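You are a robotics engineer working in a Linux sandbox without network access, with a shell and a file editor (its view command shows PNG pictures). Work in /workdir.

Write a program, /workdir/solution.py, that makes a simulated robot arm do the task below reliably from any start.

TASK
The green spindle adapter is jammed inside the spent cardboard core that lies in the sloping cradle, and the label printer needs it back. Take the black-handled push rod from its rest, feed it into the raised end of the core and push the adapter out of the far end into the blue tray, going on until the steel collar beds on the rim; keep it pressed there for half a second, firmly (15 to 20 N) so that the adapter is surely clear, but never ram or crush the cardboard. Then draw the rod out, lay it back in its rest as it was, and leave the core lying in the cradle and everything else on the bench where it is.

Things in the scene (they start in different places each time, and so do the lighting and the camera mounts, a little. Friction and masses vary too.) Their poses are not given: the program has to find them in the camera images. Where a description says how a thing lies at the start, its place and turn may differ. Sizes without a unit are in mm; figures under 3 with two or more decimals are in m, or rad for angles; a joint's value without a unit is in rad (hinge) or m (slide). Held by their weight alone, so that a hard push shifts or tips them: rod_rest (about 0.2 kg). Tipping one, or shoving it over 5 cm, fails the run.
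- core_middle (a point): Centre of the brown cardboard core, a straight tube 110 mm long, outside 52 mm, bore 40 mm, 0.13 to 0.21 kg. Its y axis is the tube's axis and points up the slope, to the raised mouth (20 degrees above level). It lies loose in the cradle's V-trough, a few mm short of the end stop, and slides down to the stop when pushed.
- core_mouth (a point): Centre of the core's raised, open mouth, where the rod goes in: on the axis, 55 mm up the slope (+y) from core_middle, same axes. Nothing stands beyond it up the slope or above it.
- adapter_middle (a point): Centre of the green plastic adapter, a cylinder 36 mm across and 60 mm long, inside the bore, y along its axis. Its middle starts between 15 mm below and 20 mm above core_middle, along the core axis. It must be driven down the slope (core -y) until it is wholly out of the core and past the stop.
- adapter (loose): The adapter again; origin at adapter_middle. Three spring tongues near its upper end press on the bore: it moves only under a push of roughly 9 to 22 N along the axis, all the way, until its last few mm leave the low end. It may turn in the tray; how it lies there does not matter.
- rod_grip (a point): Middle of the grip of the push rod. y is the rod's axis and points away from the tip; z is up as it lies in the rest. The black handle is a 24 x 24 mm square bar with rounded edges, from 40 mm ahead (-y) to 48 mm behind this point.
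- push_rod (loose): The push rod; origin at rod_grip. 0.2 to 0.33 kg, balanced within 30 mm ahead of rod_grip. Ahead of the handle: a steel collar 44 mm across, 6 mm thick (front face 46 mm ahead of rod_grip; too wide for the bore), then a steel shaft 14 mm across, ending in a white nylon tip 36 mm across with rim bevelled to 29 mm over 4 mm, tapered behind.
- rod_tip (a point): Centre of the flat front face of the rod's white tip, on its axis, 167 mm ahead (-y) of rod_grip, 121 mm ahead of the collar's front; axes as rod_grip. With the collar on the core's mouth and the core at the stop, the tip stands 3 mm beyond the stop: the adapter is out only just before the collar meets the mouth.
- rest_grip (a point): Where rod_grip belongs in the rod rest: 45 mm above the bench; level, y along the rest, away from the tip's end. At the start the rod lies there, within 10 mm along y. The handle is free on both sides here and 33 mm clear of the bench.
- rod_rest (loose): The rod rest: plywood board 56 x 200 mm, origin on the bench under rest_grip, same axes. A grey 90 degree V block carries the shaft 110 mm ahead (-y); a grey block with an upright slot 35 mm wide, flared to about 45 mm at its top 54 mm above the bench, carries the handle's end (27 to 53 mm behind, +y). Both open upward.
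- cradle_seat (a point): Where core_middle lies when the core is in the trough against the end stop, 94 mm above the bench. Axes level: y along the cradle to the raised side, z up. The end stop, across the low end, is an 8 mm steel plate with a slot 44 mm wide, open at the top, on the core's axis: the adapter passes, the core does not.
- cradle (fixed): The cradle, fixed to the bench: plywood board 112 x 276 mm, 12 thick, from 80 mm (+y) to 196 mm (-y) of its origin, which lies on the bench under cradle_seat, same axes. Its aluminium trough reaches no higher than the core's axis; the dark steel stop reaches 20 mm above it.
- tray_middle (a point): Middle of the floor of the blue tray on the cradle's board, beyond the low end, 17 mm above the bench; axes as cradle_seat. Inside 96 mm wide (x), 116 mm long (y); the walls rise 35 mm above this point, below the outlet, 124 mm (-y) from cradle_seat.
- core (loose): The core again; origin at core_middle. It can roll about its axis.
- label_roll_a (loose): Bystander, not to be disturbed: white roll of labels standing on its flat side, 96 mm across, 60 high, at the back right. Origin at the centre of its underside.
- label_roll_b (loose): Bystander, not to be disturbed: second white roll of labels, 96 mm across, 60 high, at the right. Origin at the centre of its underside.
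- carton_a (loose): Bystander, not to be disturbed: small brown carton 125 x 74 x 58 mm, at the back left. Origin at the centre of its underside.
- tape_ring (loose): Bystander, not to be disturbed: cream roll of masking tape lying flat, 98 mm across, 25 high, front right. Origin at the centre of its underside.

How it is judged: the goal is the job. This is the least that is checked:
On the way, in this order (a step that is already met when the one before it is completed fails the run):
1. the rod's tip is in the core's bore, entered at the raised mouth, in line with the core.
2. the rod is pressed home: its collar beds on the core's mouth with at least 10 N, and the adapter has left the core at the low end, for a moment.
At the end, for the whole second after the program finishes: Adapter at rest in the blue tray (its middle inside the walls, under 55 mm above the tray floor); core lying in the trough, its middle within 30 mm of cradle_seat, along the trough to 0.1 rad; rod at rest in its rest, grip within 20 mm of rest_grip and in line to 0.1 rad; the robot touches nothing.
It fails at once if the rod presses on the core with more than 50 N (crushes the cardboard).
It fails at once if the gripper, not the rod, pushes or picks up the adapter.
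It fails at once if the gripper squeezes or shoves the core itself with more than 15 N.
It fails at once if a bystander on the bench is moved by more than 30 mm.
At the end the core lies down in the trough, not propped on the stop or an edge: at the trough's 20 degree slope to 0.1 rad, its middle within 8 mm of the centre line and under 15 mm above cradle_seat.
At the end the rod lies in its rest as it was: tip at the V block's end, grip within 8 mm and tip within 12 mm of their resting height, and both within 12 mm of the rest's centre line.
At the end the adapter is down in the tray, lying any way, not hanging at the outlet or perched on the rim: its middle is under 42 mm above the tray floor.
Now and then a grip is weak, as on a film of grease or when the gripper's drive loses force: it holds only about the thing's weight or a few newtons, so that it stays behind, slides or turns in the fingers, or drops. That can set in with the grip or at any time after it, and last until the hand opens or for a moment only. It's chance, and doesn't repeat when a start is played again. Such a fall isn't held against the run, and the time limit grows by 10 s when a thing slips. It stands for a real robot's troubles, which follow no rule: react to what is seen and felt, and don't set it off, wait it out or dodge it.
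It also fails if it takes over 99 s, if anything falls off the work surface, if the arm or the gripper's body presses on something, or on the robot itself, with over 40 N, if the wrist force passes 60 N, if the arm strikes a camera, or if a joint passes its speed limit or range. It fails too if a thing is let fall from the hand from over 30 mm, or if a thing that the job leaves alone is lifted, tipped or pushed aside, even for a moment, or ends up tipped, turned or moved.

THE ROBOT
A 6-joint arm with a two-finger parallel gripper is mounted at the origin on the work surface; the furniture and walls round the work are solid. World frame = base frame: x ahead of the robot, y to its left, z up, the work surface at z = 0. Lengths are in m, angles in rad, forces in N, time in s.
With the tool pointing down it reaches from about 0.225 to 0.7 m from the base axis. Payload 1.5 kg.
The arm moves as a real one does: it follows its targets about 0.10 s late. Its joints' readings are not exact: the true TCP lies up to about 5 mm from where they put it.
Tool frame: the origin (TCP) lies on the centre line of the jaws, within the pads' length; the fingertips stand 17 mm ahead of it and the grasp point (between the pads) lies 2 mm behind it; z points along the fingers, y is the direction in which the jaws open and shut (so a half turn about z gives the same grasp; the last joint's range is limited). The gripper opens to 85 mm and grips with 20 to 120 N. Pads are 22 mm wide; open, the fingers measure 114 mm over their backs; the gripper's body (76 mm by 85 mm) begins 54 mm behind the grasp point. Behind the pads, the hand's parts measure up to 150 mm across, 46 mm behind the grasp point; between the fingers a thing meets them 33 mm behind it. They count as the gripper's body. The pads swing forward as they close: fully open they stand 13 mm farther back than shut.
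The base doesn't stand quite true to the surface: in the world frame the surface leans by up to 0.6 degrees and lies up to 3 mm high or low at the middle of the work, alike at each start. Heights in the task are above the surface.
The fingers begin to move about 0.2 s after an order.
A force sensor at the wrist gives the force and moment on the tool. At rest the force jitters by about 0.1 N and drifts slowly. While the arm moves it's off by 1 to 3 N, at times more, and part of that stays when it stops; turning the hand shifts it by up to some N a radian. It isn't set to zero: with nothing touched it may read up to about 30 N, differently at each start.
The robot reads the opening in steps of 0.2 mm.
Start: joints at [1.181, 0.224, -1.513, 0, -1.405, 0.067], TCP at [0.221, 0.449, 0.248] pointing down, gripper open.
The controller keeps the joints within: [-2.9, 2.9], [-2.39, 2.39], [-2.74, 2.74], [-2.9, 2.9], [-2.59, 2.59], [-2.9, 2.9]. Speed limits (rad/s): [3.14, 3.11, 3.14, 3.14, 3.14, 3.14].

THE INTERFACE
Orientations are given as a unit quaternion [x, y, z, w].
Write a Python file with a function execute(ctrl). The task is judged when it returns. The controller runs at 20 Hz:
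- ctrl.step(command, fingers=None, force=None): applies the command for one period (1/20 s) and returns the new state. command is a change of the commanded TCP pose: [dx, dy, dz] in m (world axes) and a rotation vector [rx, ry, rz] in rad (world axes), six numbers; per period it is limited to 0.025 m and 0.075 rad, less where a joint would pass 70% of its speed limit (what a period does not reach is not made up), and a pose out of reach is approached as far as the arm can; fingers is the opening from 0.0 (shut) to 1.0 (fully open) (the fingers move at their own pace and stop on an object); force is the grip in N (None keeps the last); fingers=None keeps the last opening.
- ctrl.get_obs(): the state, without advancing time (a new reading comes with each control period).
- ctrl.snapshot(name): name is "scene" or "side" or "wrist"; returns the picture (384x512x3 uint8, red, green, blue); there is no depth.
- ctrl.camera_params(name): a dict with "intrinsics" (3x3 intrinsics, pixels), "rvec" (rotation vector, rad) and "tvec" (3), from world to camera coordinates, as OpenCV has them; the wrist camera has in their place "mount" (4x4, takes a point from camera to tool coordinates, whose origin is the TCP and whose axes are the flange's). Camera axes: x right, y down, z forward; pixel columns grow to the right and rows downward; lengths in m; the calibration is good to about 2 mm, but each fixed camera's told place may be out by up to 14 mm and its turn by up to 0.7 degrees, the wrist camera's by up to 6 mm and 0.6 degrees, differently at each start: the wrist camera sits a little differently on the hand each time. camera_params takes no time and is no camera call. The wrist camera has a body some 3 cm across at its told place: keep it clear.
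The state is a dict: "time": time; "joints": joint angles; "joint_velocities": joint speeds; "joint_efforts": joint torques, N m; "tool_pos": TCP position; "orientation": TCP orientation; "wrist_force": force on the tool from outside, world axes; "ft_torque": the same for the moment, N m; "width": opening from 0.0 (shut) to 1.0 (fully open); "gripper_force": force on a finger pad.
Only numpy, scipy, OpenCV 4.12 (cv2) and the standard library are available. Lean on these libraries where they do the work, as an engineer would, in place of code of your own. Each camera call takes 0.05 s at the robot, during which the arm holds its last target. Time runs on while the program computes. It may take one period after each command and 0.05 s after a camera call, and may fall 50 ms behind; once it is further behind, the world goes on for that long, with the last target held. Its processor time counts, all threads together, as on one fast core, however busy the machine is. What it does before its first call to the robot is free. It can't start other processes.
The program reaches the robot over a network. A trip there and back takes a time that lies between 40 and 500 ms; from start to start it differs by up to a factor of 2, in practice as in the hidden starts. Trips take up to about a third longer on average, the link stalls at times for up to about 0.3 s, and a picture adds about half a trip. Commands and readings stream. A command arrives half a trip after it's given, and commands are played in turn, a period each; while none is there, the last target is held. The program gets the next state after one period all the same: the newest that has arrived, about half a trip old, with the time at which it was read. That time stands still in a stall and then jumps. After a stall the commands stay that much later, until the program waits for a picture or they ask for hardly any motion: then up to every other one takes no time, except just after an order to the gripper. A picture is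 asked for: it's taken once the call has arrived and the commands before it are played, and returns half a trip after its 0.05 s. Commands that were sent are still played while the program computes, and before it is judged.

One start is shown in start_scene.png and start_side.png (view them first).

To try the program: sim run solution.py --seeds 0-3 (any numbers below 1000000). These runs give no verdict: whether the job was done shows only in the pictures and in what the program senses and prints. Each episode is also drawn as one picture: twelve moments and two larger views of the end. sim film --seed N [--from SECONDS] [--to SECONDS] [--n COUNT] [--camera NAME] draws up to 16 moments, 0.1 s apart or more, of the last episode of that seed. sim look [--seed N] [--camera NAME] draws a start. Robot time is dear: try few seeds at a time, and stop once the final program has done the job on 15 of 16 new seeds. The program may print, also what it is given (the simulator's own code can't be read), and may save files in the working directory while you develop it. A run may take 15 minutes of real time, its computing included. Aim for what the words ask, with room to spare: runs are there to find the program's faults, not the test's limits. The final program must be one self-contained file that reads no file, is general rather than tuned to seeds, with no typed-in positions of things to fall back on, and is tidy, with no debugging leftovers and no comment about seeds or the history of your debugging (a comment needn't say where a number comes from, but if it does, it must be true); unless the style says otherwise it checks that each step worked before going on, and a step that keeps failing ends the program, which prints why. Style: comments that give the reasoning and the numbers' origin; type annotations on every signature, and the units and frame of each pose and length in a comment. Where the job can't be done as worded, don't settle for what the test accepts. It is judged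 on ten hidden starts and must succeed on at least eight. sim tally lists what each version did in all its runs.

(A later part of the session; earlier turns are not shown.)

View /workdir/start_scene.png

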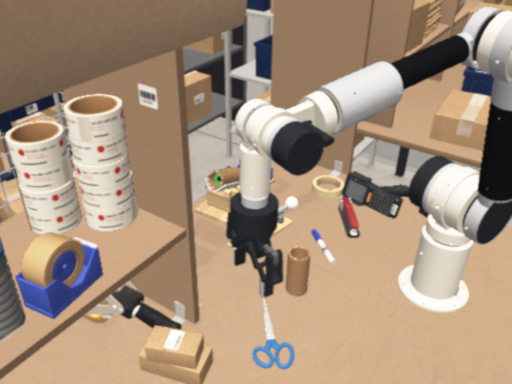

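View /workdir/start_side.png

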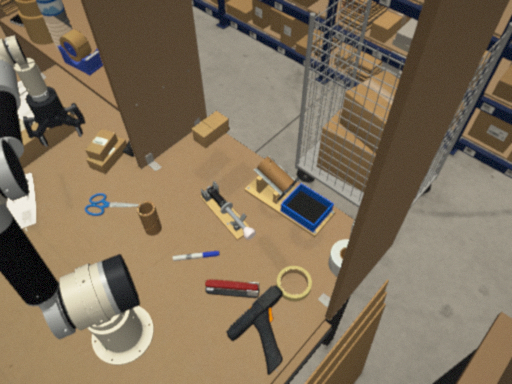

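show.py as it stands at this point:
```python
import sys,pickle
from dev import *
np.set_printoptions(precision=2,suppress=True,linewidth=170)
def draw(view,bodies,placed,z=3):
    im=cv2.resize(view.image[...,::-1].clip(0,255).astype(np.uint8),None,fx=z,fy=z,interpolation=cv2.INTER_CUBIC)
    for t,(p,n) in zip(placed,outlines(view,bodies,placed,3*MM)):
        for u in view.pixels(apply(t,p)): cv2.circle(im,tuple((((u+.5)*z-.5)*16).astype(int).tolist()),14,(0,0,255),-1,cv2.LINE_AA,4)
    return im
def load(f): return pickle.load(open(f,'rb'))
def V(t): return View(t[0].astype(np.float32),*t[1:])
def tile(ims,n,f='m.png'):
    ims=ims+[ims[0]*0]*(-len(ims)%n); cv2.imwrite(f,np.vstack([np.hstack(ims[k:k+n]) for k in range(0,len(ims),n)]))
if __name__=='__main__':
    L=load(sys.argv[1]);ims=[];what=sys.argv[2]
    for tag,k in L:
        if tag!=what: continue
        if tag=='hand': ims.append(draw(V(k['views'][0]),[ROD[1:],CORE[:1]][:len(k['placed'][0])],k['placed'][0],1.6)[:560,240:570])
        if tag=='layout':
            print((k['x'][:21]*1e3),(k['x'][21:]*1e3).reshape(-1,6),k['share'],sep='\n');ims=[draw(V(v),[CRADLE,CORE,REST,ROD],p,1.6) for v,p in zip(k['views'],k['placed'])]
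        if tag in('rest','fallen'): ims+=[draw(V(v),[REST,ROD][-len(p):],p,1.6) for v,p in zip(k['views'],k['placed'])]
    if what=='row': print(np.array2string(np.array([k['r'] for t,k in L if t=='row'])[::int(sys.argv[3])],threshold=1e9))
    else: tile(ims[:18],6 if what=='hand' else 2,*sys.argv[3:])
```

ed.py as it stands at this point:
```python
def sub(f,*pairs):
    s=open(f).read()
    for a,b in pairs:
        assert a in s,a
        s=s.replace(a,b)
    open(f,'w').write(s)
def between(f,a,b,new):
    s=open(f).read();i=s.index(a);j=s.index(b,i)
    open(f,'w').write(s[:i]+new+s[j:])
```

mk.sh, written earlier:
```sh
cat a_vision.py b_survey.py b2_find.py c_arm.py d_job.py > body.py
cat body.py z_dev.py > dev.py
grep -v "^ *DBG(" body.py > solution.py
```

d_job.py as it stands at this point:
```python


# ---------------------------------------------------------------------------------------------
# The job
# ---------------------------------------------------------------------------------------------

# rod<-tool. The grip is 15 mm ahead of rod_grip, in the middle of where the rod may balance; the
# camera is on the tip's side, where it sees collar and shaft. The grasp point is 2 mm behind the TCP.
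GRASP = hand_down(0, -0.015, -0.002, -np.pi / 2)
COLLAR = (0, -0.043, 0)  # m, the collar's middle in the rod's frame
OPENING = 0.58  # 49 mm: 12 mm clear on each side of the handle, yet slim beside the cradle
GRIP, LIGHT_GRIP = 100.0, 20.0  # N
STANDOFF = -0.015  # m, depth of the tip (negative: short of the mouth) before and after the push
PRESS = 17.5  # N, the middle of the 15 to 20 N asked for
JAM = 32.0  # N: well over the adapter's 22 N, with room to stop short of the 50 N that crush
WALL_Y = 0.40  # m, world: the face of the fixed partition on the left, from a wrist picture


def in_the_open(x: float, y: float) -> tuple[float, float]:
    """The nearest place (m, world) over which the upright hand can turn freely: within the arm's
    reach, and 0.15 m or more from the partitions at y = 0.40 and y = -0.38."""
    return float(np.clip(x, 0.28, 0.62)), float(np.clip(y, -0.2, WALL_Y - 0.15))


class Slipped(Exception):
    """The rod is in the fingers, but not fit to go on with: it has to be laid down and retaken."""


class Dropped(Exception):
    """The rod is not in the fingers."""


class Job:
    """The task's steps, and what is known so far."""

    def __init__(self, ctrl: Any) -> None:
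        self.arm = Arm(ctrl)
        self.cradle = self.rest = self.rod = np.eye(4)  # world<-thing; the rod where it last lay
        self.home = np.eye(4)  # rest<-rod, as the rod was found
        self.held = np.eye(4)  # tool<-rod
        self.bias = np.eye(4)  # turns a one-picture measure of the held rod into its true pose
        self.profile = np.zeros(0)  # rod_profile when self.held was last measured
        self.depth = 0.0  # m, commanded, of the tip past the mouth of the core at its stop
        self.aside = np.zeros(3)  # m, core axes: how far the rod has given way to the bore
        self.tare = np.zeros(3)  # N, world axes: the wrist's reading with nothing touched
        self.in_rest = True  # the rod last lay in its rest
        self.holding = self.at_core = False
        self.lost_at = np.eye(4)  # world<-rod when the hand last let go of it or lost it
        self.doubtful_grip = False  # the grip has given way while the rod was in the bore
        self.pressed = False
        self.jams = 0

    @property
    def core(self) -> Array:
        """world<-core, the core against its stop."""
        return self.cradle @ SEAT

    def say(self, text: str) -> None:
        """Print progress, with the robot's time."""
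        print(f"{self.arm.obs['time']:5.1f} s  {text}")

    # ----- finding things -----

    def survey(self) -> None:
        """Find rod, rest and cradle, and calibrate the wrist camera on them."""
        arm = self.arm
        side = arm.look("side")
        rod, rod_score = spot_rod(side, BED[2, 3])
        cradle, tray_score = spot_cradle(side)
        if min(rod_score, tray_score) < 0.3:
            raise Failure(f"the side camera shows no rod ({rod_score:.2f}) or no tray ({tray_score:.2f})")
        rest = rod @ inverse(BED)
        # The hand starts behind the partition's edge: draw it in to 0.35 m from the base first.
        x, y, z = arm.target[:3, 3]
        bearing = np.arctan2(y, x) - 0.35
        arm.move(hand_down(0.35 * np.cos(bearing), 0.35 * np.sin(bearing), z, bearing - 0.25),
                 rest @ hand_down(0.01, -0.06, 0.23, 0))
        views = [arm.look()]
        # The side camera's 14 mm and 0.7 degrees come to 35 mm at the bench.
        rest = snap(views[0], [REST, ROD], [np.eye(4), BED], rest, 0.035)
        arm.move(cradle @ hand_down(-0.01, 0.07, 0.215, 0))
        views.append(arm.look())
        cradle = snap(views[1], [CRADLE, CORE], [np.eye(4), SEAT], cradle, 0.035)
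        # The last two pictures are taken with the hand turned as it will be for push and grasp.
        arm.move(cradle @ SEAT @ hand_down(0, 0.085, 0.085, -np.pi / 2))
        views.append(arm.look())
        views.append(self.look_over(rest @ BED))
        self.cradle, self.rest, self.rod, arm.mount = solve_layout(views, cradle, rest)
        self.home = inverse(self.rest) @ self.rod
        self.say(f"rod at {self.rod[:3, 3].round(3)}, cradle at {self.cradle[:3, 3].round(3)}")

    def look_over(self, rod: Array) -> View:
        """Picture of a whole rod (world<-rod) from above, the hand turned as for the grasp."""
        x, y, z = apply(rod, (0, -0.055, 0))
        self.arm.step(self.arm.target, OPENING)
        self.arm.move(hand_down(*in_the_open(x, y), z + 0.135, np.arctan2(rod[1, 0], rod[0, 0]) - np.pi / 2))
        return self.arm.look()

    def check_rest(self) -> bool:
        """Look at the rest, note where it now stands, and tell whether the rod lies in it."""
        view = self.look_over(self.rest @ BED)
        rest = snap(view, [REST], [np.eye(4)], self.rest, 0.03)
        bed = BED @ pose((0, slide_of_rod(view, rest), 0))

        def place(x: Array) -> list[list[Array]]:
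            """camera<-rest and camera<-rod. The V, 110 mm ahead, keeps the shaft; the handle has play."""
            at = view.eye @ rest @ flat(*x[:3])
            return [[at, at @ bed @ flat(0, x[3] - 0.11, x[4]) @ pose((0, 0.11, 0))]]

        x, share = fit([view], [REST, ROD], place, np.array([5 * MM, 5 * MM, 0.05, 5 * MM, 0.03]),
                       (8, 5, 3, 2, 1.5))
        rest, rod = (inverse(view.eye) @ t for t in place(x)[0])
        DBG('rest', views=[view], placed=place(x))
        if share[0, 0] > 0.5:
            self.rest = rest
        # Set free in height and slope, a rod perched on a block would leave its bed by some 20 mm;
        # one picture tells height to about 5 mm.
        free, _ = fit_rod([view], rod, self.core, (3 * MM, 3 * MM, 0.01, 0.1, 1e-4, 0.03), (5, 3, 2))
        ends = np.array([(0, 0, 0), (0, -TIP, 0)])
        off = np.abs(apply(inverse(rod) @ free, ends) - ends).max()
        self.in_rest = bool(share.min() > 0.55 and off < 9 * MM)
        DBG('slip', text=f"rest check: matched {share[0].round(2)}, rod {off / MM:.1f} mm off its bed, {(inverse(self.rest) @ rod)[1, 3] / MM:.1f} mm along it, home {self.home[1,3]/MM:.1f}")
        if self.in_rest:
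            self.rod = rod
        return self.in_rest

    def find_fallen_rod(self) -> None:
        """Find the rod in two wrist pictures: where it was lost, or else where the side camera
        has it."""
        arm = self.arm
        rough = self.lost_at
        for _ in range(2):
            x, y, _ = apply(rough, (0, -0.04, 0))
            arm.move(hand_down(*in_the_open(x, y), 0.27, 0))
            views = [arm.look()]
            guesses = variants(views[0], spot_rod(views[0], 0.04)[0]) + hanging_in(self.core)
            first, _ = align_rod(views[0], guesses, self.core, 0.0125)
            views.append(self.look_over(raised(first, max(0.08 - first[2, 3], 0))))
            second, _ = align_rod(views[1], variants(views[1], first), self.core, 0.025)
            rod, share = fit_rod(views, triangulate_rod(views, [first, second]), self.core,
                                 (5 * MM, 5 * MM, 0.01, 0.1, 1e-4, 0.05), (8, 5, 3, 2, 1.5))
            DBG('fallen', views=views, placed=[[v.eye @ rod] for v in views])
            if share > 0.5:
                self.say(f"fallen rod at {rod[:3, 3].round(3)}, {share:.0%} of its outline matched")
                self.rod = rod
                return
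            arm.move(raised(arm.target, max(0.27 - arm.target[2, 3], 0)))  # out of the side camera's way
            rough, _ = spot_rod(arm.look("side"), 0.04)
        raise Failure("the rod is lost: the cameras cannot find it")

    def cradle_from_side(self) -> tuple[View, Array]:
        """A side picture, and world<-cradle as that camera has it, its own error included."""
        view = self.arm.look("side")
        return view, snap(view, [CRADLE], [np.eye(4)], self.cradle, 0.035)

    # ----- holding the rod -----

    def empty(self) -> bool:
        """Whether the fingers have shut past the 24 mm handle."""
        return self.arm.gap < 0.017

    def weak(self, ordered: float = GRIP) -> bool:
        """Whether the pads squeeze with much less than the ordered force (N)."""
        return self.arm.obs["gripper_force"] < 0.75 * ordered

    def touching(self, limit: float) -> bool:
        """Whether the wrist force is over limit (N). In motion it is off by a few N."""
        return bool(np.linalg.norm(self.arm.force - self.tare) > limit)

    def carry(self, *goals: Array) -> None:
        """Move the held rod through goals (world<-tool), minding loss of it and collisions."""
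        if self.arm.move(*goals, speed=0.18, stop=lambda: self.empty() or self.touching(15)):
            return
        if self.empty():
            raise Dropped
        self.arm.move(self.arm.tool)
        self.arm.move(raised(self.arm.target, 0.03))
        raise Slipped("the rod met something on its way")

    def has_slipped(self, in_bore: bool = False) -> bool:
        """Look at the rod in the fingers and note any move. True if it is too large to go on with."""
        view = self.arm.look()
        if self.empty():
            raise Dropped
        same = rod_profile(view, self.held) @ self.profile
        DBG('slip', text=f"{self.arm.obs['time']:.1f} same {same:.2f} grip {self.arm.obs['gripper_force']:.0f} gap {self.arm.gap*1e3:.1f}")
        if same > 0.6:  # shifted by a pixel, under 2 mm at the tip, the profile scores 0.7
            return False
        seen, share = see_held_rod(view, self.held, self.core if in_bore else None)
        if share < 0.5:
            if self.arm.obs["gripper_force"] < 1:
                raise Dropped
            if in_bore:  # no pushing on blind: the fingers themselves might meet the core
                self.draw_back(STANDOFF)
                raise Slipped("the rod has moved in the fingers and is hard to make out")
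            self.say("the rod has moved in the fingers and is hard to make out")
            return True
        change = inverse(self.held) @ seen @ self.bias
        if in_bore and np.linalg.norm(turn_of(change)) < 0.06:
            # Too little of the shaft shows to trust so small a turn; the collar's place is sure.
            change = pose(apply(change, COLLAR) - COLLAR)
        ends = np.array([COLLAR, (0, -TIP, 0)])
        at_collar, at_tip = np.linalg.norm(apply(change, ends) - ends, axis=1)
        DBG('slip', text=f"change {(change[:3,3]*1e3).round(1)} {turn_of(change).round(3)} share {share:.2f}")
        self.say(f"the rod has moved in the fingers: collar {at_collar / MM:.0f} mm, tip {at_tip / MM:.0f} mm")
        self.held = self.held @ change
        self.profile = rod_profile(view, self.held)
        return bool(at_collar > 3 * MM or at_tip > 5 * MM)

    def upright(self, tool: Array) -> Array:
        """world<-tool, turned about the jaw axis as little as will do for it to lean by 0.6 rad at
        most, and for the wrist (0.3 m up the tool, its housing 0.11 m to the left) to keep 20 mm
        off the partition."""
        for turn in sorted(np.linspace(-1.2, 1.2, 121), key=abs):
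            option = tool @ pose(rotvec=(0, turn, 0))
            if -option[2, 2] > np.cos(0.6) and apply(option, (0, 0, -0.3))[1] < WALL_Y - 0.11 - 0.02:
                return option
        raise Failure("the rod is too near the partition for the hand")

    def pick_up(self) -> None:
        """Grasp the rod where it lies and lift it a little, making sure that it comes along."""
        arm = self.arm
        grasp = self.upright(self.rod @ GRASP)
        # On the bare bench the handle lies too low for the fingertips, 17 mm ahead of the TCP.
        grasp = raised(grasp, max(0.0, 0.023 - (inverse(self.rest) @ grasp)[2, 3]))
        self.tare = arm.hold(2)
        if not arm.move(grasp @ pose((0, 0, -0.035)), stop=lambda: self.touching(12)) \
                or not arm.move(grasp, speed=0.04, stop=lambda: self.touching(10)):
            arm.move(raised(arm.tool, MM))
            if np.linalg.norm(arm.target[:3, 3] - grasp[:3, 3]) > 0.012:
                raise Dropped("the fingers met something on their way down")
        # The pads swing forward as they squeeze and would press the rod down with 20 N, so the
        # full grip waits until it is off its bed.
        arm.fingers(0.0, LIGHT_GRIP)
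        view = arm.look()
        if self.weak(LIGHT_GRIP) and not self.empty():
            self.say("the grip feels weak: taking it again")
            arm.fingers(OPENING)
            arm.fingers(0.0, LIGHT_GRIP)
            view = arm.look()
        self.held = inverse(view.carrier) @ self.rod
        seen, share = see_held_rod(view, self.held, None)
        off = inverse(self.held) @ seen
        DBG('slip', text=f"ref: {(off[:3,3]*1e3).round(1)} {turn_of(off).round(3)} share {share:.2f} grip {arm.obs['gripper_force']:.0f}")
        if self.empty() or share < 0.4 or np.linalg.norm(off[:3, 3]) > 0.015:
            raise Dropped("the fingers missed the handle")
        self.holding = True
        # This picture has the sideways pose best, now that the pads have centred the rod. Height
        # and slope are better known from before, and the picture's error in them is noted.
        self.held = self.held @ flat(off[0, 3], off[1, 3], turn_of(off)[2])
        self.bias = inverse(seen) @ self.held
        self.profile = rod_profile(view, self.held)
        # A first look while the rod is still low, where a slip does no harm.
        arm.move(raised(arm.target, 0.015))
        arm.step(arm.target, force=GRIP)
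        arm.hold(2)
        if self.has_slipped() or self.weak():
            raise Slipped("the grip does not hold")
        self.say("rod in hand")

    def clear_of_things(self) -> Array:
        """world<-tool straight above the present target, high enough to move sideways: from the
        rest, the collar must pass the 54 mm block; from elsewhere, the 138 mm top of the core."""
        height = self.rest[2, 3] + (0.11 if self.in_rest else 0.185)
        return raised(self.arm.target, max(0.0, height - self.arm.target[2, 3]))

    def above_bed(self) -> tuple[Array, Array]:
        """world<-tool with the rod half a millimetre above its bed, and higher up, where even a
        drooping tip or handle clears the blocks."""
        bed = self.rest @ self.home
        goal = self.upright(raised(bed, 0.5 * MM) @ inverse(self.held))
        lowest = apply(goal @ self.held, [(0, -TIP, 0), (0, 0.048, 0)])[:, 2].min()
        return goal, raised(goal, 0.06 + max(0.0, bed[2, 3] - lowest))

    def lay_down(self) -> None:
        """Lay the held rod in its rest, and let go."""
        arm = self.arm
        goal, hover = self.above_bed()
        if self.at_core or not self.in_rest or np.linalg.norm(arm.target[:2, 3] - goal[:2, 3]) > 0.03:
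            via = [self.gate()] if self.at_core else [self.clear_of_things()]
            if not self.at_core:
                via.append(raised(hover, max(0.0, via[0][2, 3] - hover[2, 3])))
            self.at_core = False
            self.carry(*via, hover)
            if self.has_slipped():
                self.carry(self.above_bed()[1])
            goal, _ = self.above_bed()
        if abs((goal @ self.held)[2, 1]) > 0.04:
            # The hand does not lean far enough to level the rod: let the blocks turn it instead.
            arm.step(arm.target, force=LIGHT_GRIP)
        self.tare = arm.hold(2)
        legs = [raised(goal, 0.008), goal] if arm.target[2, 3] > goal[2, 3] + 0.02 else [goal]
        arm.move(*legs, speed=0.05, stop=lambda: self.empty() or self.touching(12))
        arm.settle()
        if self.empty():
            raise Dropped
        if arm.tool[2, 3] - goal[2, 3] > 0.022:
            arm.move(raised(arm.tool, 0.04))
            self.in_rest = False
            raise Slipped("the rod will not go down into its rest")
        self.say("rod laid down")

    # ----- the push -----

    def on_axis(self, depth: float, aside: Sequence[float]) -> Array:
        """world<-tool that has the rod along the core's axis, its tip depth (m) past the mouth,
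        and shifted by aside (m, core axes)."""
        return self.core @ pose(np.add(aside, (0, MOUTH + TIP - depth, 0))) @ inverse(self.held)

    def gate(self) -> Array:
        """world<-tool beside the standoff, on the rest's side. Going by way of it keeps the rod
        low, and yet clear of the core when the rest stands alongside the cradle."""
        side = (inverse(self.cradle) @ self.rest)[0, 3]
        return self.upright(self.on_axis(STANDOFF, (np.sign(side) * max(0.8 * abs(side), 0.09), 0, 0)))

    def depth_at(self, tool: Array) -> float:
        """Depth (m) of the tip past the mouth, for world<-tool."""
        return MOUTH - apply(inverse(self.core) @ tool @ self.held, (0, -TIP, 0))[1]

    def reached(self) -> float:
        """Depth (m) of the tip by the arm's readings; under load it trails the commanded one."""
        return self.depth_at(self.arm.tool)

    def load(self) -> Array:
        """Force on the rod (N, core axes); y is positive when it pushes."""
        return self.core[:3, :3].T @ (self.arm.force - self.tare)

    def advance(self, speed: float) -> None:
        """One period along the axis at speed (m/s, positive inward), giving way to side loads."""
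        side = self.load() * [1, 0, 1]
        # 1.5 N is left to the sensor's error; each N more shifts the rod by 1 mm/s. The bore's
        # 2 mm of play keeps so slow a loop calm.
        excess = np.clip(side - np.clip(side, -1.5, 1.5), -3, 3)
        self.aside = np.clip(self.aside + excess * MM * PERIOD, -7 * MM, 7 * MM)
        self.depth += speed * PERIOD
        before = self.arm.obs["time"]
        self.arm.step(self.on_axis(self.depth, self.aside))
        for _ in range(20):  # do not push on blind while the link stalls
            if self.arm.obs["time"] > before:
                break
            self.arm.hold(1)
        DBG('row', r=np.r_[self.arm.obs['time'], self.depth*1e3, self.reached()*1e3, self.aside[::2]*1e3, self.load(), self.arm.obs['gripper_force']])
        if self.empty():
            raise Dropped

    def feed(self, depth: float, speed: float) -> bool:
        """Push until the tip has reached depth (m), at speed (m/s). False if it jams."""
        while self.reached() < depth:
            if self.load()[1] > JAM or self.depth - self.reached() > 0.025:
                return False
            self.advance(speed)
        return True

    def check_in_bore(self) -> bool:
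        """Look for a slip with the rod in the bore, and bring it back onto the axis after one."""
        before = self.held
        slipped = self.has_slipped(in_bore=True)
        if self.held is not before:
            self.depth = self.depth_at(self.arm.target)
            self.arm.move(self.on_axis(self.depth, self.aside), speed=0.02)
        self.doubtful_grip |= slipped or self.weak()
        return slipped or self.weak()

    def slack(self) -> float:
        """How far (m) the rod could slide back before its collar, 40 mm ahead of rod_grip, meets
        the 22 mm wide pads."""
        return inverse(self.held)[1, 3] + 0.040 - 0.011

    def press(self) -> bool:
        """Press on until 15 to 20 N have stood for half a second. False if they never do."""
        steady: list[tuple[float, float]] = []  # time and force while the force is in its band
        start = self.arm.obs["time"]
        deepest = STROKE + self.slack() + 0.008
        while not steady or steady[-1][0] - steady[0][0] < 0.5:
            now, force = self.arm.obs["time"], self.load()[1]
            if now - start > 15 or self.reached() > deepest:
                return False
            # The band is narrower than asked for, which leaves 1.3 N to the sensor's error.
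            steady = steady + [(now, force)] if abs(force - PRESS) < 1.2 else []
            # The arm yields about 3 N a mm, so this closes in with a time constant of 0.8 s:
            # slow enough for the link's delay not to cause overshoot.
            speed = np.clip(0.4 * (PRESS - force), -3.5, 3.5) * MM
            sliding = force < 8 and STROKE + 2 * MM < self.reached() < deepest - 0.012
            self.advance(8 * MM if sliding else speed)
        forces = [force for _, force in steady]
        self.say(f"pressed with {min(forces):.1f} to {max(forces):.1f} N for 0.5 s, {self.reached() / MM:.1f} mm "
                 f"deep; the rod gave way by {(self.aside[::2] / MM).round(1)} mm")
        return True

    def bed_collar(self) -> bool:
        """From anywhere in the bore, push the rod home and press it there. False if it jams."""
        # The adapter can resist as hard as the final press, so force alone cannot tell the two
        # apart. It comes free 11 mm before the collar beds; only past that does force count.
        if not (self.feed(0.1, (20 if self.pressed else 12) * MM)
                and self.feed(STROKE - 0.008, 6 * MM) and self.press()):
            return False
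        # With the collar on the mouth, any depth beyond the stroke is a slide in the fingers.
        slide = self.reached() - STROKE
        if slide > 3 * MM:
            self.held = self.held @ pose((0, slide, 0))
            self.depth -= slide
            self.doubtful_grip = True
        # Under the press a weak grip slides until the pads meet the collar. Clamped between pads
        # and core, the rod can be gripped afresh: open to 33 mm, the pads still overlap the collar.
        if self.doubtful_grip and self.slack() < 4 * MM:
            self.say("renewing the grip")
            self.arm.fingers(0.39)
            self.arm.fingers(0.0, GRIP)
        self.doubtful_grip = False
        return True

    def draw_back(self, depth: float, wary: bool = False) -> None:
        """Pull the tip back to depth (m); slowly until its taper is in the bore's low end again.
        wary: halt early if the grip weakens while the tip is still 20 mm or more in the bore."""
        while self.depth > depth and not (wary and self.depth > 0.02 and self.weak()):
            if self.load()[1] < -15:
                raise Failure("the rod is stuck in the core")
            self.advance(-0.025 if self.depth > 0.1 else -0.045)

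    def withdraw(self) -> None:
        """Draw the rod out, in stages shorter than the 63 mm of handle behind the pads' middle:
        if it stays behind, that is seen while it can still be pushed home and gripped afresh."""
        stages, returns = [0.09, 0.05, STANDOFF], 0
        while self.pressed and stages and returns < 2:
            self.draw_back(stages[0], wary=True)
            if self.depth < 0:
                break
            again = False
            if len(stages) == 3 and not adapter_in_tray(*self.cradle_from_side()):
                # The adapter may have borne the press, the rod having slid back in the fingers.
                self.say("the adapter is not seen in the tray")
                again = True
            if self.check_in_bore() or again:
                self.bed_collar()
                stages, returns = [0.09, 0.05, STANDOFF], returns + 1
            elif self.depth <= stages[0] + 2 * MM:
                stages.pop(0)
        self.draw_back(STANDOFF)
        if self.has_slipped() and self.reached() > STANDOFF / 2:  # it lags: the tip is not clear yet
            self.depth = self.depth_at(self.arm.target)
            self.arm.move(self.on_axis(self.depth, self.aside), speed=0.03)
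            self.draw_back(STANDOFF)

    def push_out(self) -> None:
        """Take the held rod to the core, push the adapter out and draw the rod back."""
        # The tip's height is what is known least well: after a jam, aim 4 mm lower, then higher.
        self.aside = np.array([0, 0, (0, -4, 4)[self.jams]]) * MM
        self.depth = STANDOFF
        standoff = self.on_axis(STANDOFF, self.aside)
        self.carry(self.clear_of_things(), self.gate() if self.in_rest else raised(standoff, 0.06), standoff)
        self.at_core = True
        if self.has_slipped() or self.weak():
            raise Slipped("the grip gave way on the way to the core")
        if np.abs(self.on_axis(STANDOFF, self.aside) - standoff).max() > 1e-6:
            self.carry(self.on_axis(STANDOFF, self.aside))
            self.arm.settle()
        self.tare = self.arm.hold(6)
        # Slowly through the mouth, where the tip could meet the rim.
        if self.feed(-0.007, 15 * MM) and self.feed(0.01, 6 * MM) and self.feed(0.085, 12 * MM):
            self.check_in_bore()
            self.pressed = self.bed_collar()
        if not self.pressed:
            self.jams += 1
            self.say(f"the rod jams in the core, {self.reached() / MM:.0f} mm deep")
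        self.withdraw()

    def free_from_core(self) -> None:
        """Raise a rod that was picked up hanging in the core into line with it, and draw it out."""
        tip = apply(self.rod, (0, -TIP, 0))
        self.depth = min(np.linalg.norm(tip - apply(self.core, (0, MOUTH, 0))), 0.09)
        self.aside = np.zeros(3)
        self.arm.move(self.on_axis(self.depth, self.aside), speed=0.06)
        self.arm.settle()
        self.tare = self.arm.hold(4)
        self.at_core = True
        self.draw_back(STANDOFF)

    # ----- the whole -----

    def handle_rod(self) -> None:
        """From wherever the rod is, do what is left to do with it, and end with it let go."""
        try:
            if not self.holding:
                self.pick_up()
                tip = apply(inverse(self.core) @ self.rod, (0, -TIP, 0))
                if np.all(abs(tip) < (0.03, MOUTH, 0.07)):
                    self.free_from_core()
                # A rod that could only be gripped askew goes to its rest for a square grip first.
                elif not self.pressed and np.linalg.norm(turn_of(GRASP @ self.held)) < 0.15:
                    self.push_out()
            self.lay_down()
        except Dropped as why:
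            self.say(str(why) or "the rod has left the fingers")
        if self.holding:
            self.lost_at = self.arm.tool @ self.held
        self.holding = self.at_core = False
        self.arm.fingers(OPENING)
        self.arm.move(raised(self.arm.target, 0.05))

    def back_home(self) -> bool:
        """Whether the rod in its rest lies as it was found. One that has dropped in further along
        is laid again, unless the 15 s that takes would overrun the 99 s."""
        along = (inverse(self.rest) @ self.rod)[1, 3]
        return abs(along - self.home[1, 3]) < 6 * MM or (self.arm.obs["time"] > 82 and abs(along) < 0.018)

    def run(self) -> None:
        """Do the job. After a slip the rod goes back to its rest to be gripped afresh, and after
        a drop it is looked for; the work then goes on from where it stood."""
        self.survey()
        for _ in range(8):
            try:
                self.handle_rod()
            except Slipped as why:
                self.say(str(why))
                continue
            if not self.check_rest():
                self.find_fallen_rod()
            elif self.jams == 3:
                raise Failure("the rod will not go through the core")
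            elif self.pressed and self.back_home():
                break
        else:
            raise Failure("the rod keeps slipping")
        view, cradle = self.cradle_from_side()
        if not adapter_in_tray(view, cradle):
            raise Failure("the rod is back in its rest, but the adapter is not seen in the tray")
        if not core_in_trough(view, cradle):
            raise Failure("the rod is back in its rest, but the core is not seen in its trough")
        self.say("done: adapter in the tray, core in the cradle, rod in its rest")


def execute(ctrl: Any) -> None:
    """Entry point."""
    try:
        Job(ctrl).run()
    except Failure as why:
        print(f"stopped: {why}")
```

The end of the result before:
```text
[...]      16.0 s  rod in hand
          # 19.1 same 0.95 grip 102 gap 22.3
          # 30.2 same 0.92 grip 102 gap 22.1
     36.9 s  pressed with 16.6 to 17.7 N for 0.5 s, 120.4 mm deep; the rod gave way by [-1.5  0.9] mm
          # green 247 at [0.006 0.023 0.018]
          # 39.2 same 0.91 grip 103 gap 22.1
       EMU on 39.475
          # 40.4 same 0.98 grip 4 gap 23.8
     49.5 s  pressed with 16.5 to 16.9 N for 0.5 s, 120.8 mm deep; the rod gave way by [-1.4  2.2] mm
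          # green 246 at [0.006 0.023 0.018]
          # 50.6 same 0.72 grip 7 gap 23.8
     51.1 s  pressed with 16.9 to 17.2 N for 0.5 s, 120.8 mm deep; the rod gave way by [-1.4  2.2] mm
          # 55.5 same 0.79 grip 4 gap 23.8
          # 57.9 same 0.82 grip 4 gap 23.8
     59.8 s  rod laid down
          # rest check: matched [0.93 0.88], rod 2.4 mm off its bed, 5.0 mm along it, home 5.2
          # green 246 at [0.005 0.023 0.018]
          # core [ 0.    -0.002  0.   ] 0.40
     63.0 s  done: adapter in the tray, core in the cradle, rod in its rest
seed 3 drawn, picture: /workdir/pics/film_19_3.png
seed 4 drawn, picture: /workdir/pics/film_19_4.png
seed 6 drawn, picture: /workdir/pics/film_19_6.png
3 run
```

```bash
cd /workdir; python3 - <<'E'
from show import *
L=load('d/r352216.pkl');ims=[]
for t,k in L:
    if t=='fallen': ims+=[draw(V(v),[ROD],p,1.5) for v,p in zip(k['views'],k['placed'])]
S=[k for t,k in L if t=='snap']
ims+=[cv2.resize(k['im'][...,::-1],None,fx=1.5,fy=1.5) for k in S if k['n']=='wrist' and 53<k['o']['time']<57]
ims+=[cv2.resize(S[-1]['im'][100:292,170:426,::-1],None,fx=3,fy=3)]
tile(ims,3)
E
sim film --seed 3 --from 54 --to 60 --n 12 --camera wrist
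```

View /workdir/m.png

```text
picture: /workdir/pics/part_2_3.png
```

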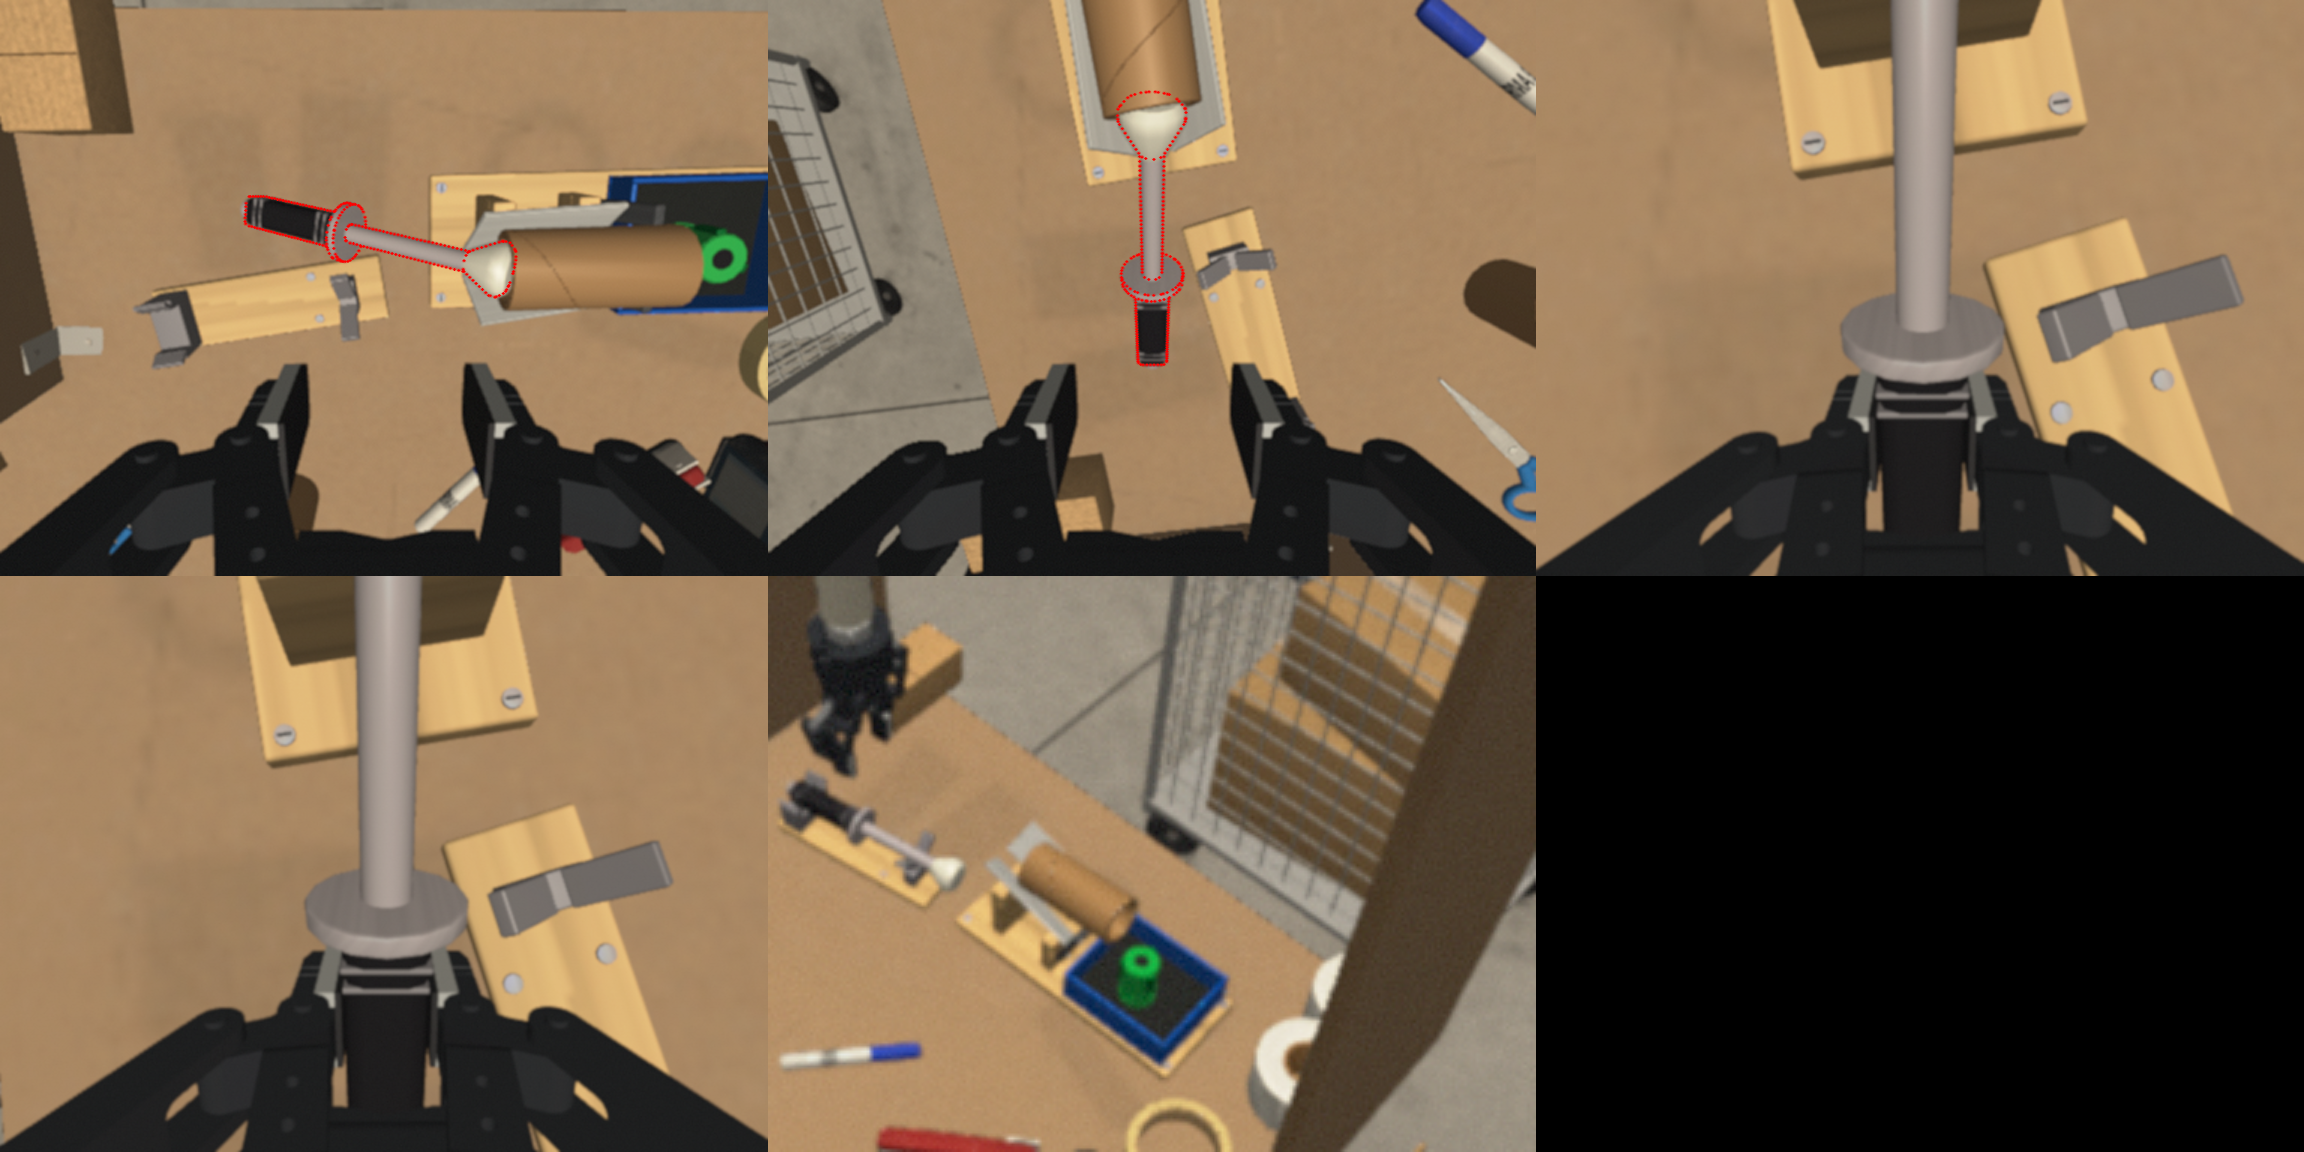

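```bash
cd /workdir; python3 - <<'E'
from ed import *
f='d_job.py'
sub(f,('''    def weak(self, ordered: float = GRIP) -> bool:
        """Whether the pads squeeze with much less than the ordered force (N)."""
        return self.arm.obs["gripper_force"] < 0.75 * ordered
''','''    def weak(self) -> bool:
        """Whether the pads squeeze with much less than they should."""
        return self.arm.obs["gripper_force"] < 0.75 * self.squeeze
'''),
("self.weak(LIGHT_GRIP)","self.weak()"),
('''        arm.fingers(0.0, LIGHT_GRIP)
        view = arm.look()
        if self.weak''','''        self.squeeze = LIGHT_GRIP
        arm.fingers(0.0, LIGHT_GRIP)
        view = arm.look()
        if self.weak'''),
('''        arm.step(arm.target, force=GRIP)
''','''        self.squeeze = GRIP
        arm.step(arm.target, force=GRIP)
'''),
('''        self.in_rest = True  #''','''        self.squeeze = GRIP  # N, what the pads should read
        self.in_rest = True  #'''),
('''        self.doubtful_grip = False
        return True''','''        # A grip that is fresh, or that has borne the press, is good enough to draw the rod out.
        self.doubtful_grip, self.squeeze = False, min(GRIP, self.arm.obs["gripper_force"])
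        return True'''))
E
cat > e1.py <<'E'
EMU={350961:(lambda j:j.at_core and j.depth>.045,23.84,99),
334701:(lambda j:j.pressed and j.depth<.08,23.86,99)}
E
sh mk.sh; cat dev.py z_emu.py e1.py > emu.py; sim run emu.py --seeds 4,6;  sim run dev.py --seeds 10-15 | grep -v "same 0.[6-9]"
```

```text
seed 4: ran (82.41 s, 4.64 s of it while the program computed)
  peaks (forces smoothed over 0.04 s; joint_speed as a share of its limit): {'wrist_N': 18.97, 'joint_speed': 0.42}
  printed:
    d/r350961.pkl
    survey: outlines matched: core [0.9  0.99], rod [0.82 0.91]
     10.4 s  rod at [0.417 0.225 0.04 ], cradle at [ 0.547  0.058 -0.005]
          # ref: [ 0.2  0.4 -1.6] [ 0.011 -0.     0.001] share 0.92 grip 21
          # 15.9 same 0.97 grip 101 gap 22.3
     15.9 s  rod in hand
          # 18.9 same 0.97 grip 101 gap 22.3
       EMU on 25.225
          # 29.7 same 0.99 grip 5 gap 23.8
     44.3 s  pressed with 16.3 to 17.2 N for 0.5 s, 135.3 mm deep; the rod gave way by [0.  0.8] mm
     44.3 s  renewing the grip
          # green 240 at [0.    0.006 0.018]
          # 47.9 same -0.00 grip 100 gap 22.1
          # change [  0.1  10.7 -17.3] [ 0.098 -0.     0.002] share 0.89
     47.9 s  the rod has moved in the fingers: collar 24 mm, tip 36 mm
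          # green 238 at [0.    0.006 0.018]
          # 54.5 same 0.90 grip 100 gap 22.1
          # 56.2 same 0.90 grip 100 gap 22.1
          # 58.5 same 0.90 grip 100 gap 22.1
          # 61.0 same 0.91 grip 100 gap 22.1
     62.9 s  rod laid down
          # rest check: matched [0.52 0.32], rod 7.8 mm off its bed, 0.8 mm along it, home 7.2
    stopped: the rod is lost: the cameras cannot find it
seed 6: ran (65.06 s, 3.64 s of it while the program computed)
  peaks (forces smoothed over 0.04 s; joint_speed as a share of its limit): {'wrist_N': 16.78, 'joint_speed': 0.48}
  printed:
    d/r334701.pkl
    survey: outlines matched: core [0.89 1.  ], rod [0.85 0.89]
     10.5 s  rod at [0.421 0.268 0.043], cradle at [ 0.57   0.062 -0.002]
          # ref: [-0.3  0.9 -0.6] [0.011 0.    0.002] share 0.91 grip 24
          # 16.0 same 0.95 grip 101 gap 22.1
     16.0 s  rod in hand
          # 19.1 same 0.95 grip 102 gap 22.1
          # 30.1 same 0.92 grip 102 gap 22.1
     37.1 s  pressed with 17.1 to 17.3 N for 0.5 s, 120.4 mm deep; the rod gave way by [-1.4  1.2] mm
          # green 247 at [0.006 0.022 0.018]
          # 39.5 same 0.92 grip 104 gap 22.1
       EMU on 39.6083
          # 40.5 same -0.01 grip 0 gap 23.8
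     40.5 s  the rod has left the fingers
          # rest check: matched [0.96 0.14], rod 4.8 mm off its bed, 0.1 mm along it, home 5.2
     50.1 s  fallen rod at [0.548 0.205 0.021], 52% of its outline matched
          # ref: [-0.6 -0.6  5.9] [ 0.153 -0.     0.003] share 0.75 grip 23
          # 55.0 same 0.03 grip 99 gap 22.6
          # change [-0.  -0.4  1.4] [ 0.045  0.    -0.   ] share 0.87
     55.0 s  the rod has moved in the fingers: collar 1 mm, tip 6 mm
     55.0 s  the grip does not hold
          # 58.5 same 0.95 grip 99 gap 22.6
     60.2 s  rod laid down
          # rest check: matched [0.92 0.89], rod 2.6 mm off its bed, 6.4 mm along it, home 5.2
          # green 247 at [0.004 0.022 0.018]
          # core [0.002 0.    0.   ] 0.42
     63.4 s  done: adapter in the tray, core in the cradle, rod in its rest
seed 4 drawn, picture: /workdir/pics/film_21_4.png
seed 6 drawn, picture: /workdir/pics/film_21_6.png
2 run
seed 10: ran (52.38 s, 2.4 s of it while the program computed)
  peaks (forces smoothed over 0.04 s; joint_speed as a share of its limit): {'wrist_N': 16.58, 'joint_speed': 0.28}
  printed:
    d/r323660.pkl
    survey: outlines matched: core [0.92 1.  ], rod [0.78 0.81]
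     10.3 s  rod at [0.458 0.258 0.039], cradle at [ 0.601 -0.003 -0.003]
          # ref: [0.6 0.4 1.3] [ 0.016 -0.     0.001] share 0.89 grip 20
     15.6 s  rod in hand
     37.7 s  pressed with 16.4 to 17.5 N for 0.5 s, 120.4 mm deep; the rod gave way by [-0.2  2.7] mm
          # green 209 at [0.003 0.005 0.018]
     47.7 s  rod laid down
          # rest check: matched [0.91 0.8 ], rod 4.9 mm off its bed, 4.3 mm along it, home 4.6
          # green 216 at [0.003 0.005 0.018]
          # core [0. 0. 0.] 0.38
     50.8 s  done: adapter in the tray, core in the cradle, rod in its rest
seed 11: ran (50.63 s, 2.42 s of it while the program computed)
  peaks (forces smoothed over 0.04 s; joint_speed as a share of its limit): {'wrist_N': 16.07, 'joint_speed': 0.31}
  printed:
    d/r339504.pkl
    survey: outlines matched: core [0.86 0.8 ], rod [0.75 0.91]
     10.2 s  rod at [0.462 0.074 0.036], cradle at [ 0.581 -0.022 -0.01 ]
          # ref: [-0.4  0.3 -0.1] [0.005 0.    0.   ] share 0.88 grip 24
     15.7 s  rod in hand
     35.4 s  pressed with 16.4 to 17.5 N for 0.5 s, 116.4 mm deep; the rod gave way by [-0.2  1.7] mm
          # green 240 at [ 0.014 -0.02   0.018]
     45.7 s  rod laid down
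          # rest check: matched [0.89 0.88], rod 2.3 mm off its bed, -7.4 mm along it, home -7.1
          # green 236 at [ 0.014 -0.021  0.018]
          # core [0.002 0.004 0.   ] 0.43
     49.0 s  done: adapter in the tray, core in the cradle, rod in its rest
seed 12: ran (52.48 s, 2.44 s of it while the program computed)
  peaks (forces smoothed over 0.04 s; joint_speed as a share of its limit): {'wrist_N': 16.9, 'joint_speed': 0.26}
  printed:
    d/r346673.pkl
    survey: outlines matched: core [0.92 0.99], rod [0.8  0.88]
     10.2 s  rod at [0.426 0.201 0.042], cradle at [ 0.554  0.022 -0.002]
          # ref: [-0.1 -0.  -0. ] [ 0.015 -0.     0.001] share 0.90 grip 22
     15.5 s  rod in hand
     37.3 s  pressed with 16.3 to 16.5 N for 0.5 s, 120.9 mm deep; the rod gave way by [0.  1.7] mm
          # green 273 at [0.003 0.013 0.018]
     47.5 s  rod laid down
          # rest check: matched [0.94 0.87], rod 3.1 mm off its bed, 7.5 mm along it, home 7.3
          # green 276 at [0.003 0.013 0.018]
          # core [0. 0. 0.] 0.39
     50.8 s  done: adapter in the tray, core in the cradle, rod in its rest
seed 13: ran (56.33 s, 2.4 s of it while the program computed)
  peaks (forces smoothed over 0.04 s; joint_speed as a share of its limit): {'wrist_N': 16.69, 'joint_speed': 0.31}
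  printed:
    d/r343627.pkl
    survey: outlines matched: core [0.86 1.  ], rod [0.8 0.9]
     10.8 s  rod at [0.464 0.103 0.044], cradle at [ 0.591  0.021 -0.002]
     14.8 s  the grip feels weak: taking it again
          # ref: [-0.4  0.6 -0.5] [ 0.008 -0.     0.002] share 0.92 grip 23
     18.6 s  rod in hand
     40.7 s  pressed with 16.4 to 17.0 N for 0.5 s, 120.2 mm deep; the rod gave way by [-0.   1.4] mm
          # green 295 at [ 0.004 -0.019  0.018]
     51.3 s  rod laid down
          # rest check: matched [0.95 0.91], rod 1.9 mm off its bed, -6.4 mm along it, home -5.7
          # green 296 at [ 0.004 -0.019  0.018]
          # core [-0.002 -0.002  0.   ] 0.42
     54.6 s  done: adapter in the tray, core in the cradle, rod in its rest
seed 14: ran (51.73 s, 2.33 s of it while the program computed)
  peaks (forces smoothed over 0.04 s; joint_speed as a share of its limit): {'wrist_N': 15.91, 'joint_speed': 0.33}
  printed:
    d/r361347.pkl
    survey: outlines matched: core [0.88 0.97], rod [0.77 0.82]
     10.6 s  rod at [0.502 0.214 0.041], cradle at [ 0.599 -0.031 -0.001]
          # ref: [-0.5  0.5  1.4] [ 0.013 -0.     0.   ] share 0.86 grip 24
     15.8 s  rod in hand
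     36.7 s  pressed with 16.4 to 16.9 N for 0.5 s, 120.3 mm deep; the rod gave way by [0.2 1.5] mm
          # green 276 at [ 0.016 -0.021  0.018]
     46.9 s  rod laid down
          # rest check: matched [0.9  0.85], rod 4.1 mm off its bed, 2.7 mm along it, home 2.8
          # green 273 at [ 0.016 -0.021  0.018]
          # core [-0.004 -0.002  0.   ] 0.35
     50.1 s  done: adapter in the tray, core in the cradle, rod in its rest
seed 15: ran (52.97 s, 2.44 s of it while the program computed)
  peaks (forces smoothed over 0.04 s; joint_speed as a share of its limit): {'wrist_N': 16.7, 'joint_speed': 0.27}
  printed:
    d/r343807.pkl
    survey: outlines matched: core [0.91 0.99], rod [0.78 0.88]
     10.1 s  rod at [0.424 0.165 0.043], cradle at [ 0.561  0.006 -0.002]
          # ref: [ 0.2  0.4 -0.4] [ 0.01   0.    -0.001] share 0.89 grip 22
     15.3 s  rod in hand
     38.1 s  pressed with 16.7 to 17.4 N for 0.5 s, 120.5 mm deep; the rod gave way by [0. 0.] mm
          # green 272 at [0.001 0.013 0.018]
     48.2 s  rod laid down
          # rest check: matched [0.95 0.85], rod 2.7 mm off its bed, -4.3 mm along it, home -3.8
          # green 275 at [0.001 0.013 0.018]
          # core [ 0.    -0.002  0.   ] 0.41
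     51.3 s  done: adapter in the tray, core in the cradle, rod in its rest
seed 10 drawn, picture: /workdir/pics/film_27_10.png
seed 11 drawn, picture: /workdir/pics/film_27_11.png
seed 12 drawn, picture: /workdir/pics/film_27_12.png
seed 13 drawn, picture: /workdir/pics/film_27_13.png
seed 14 drawn, picture: /workdir/pics/film_27_14.png
seed 15 drawn, picture: /workdir/pics/film_27_15.png
6 run
```

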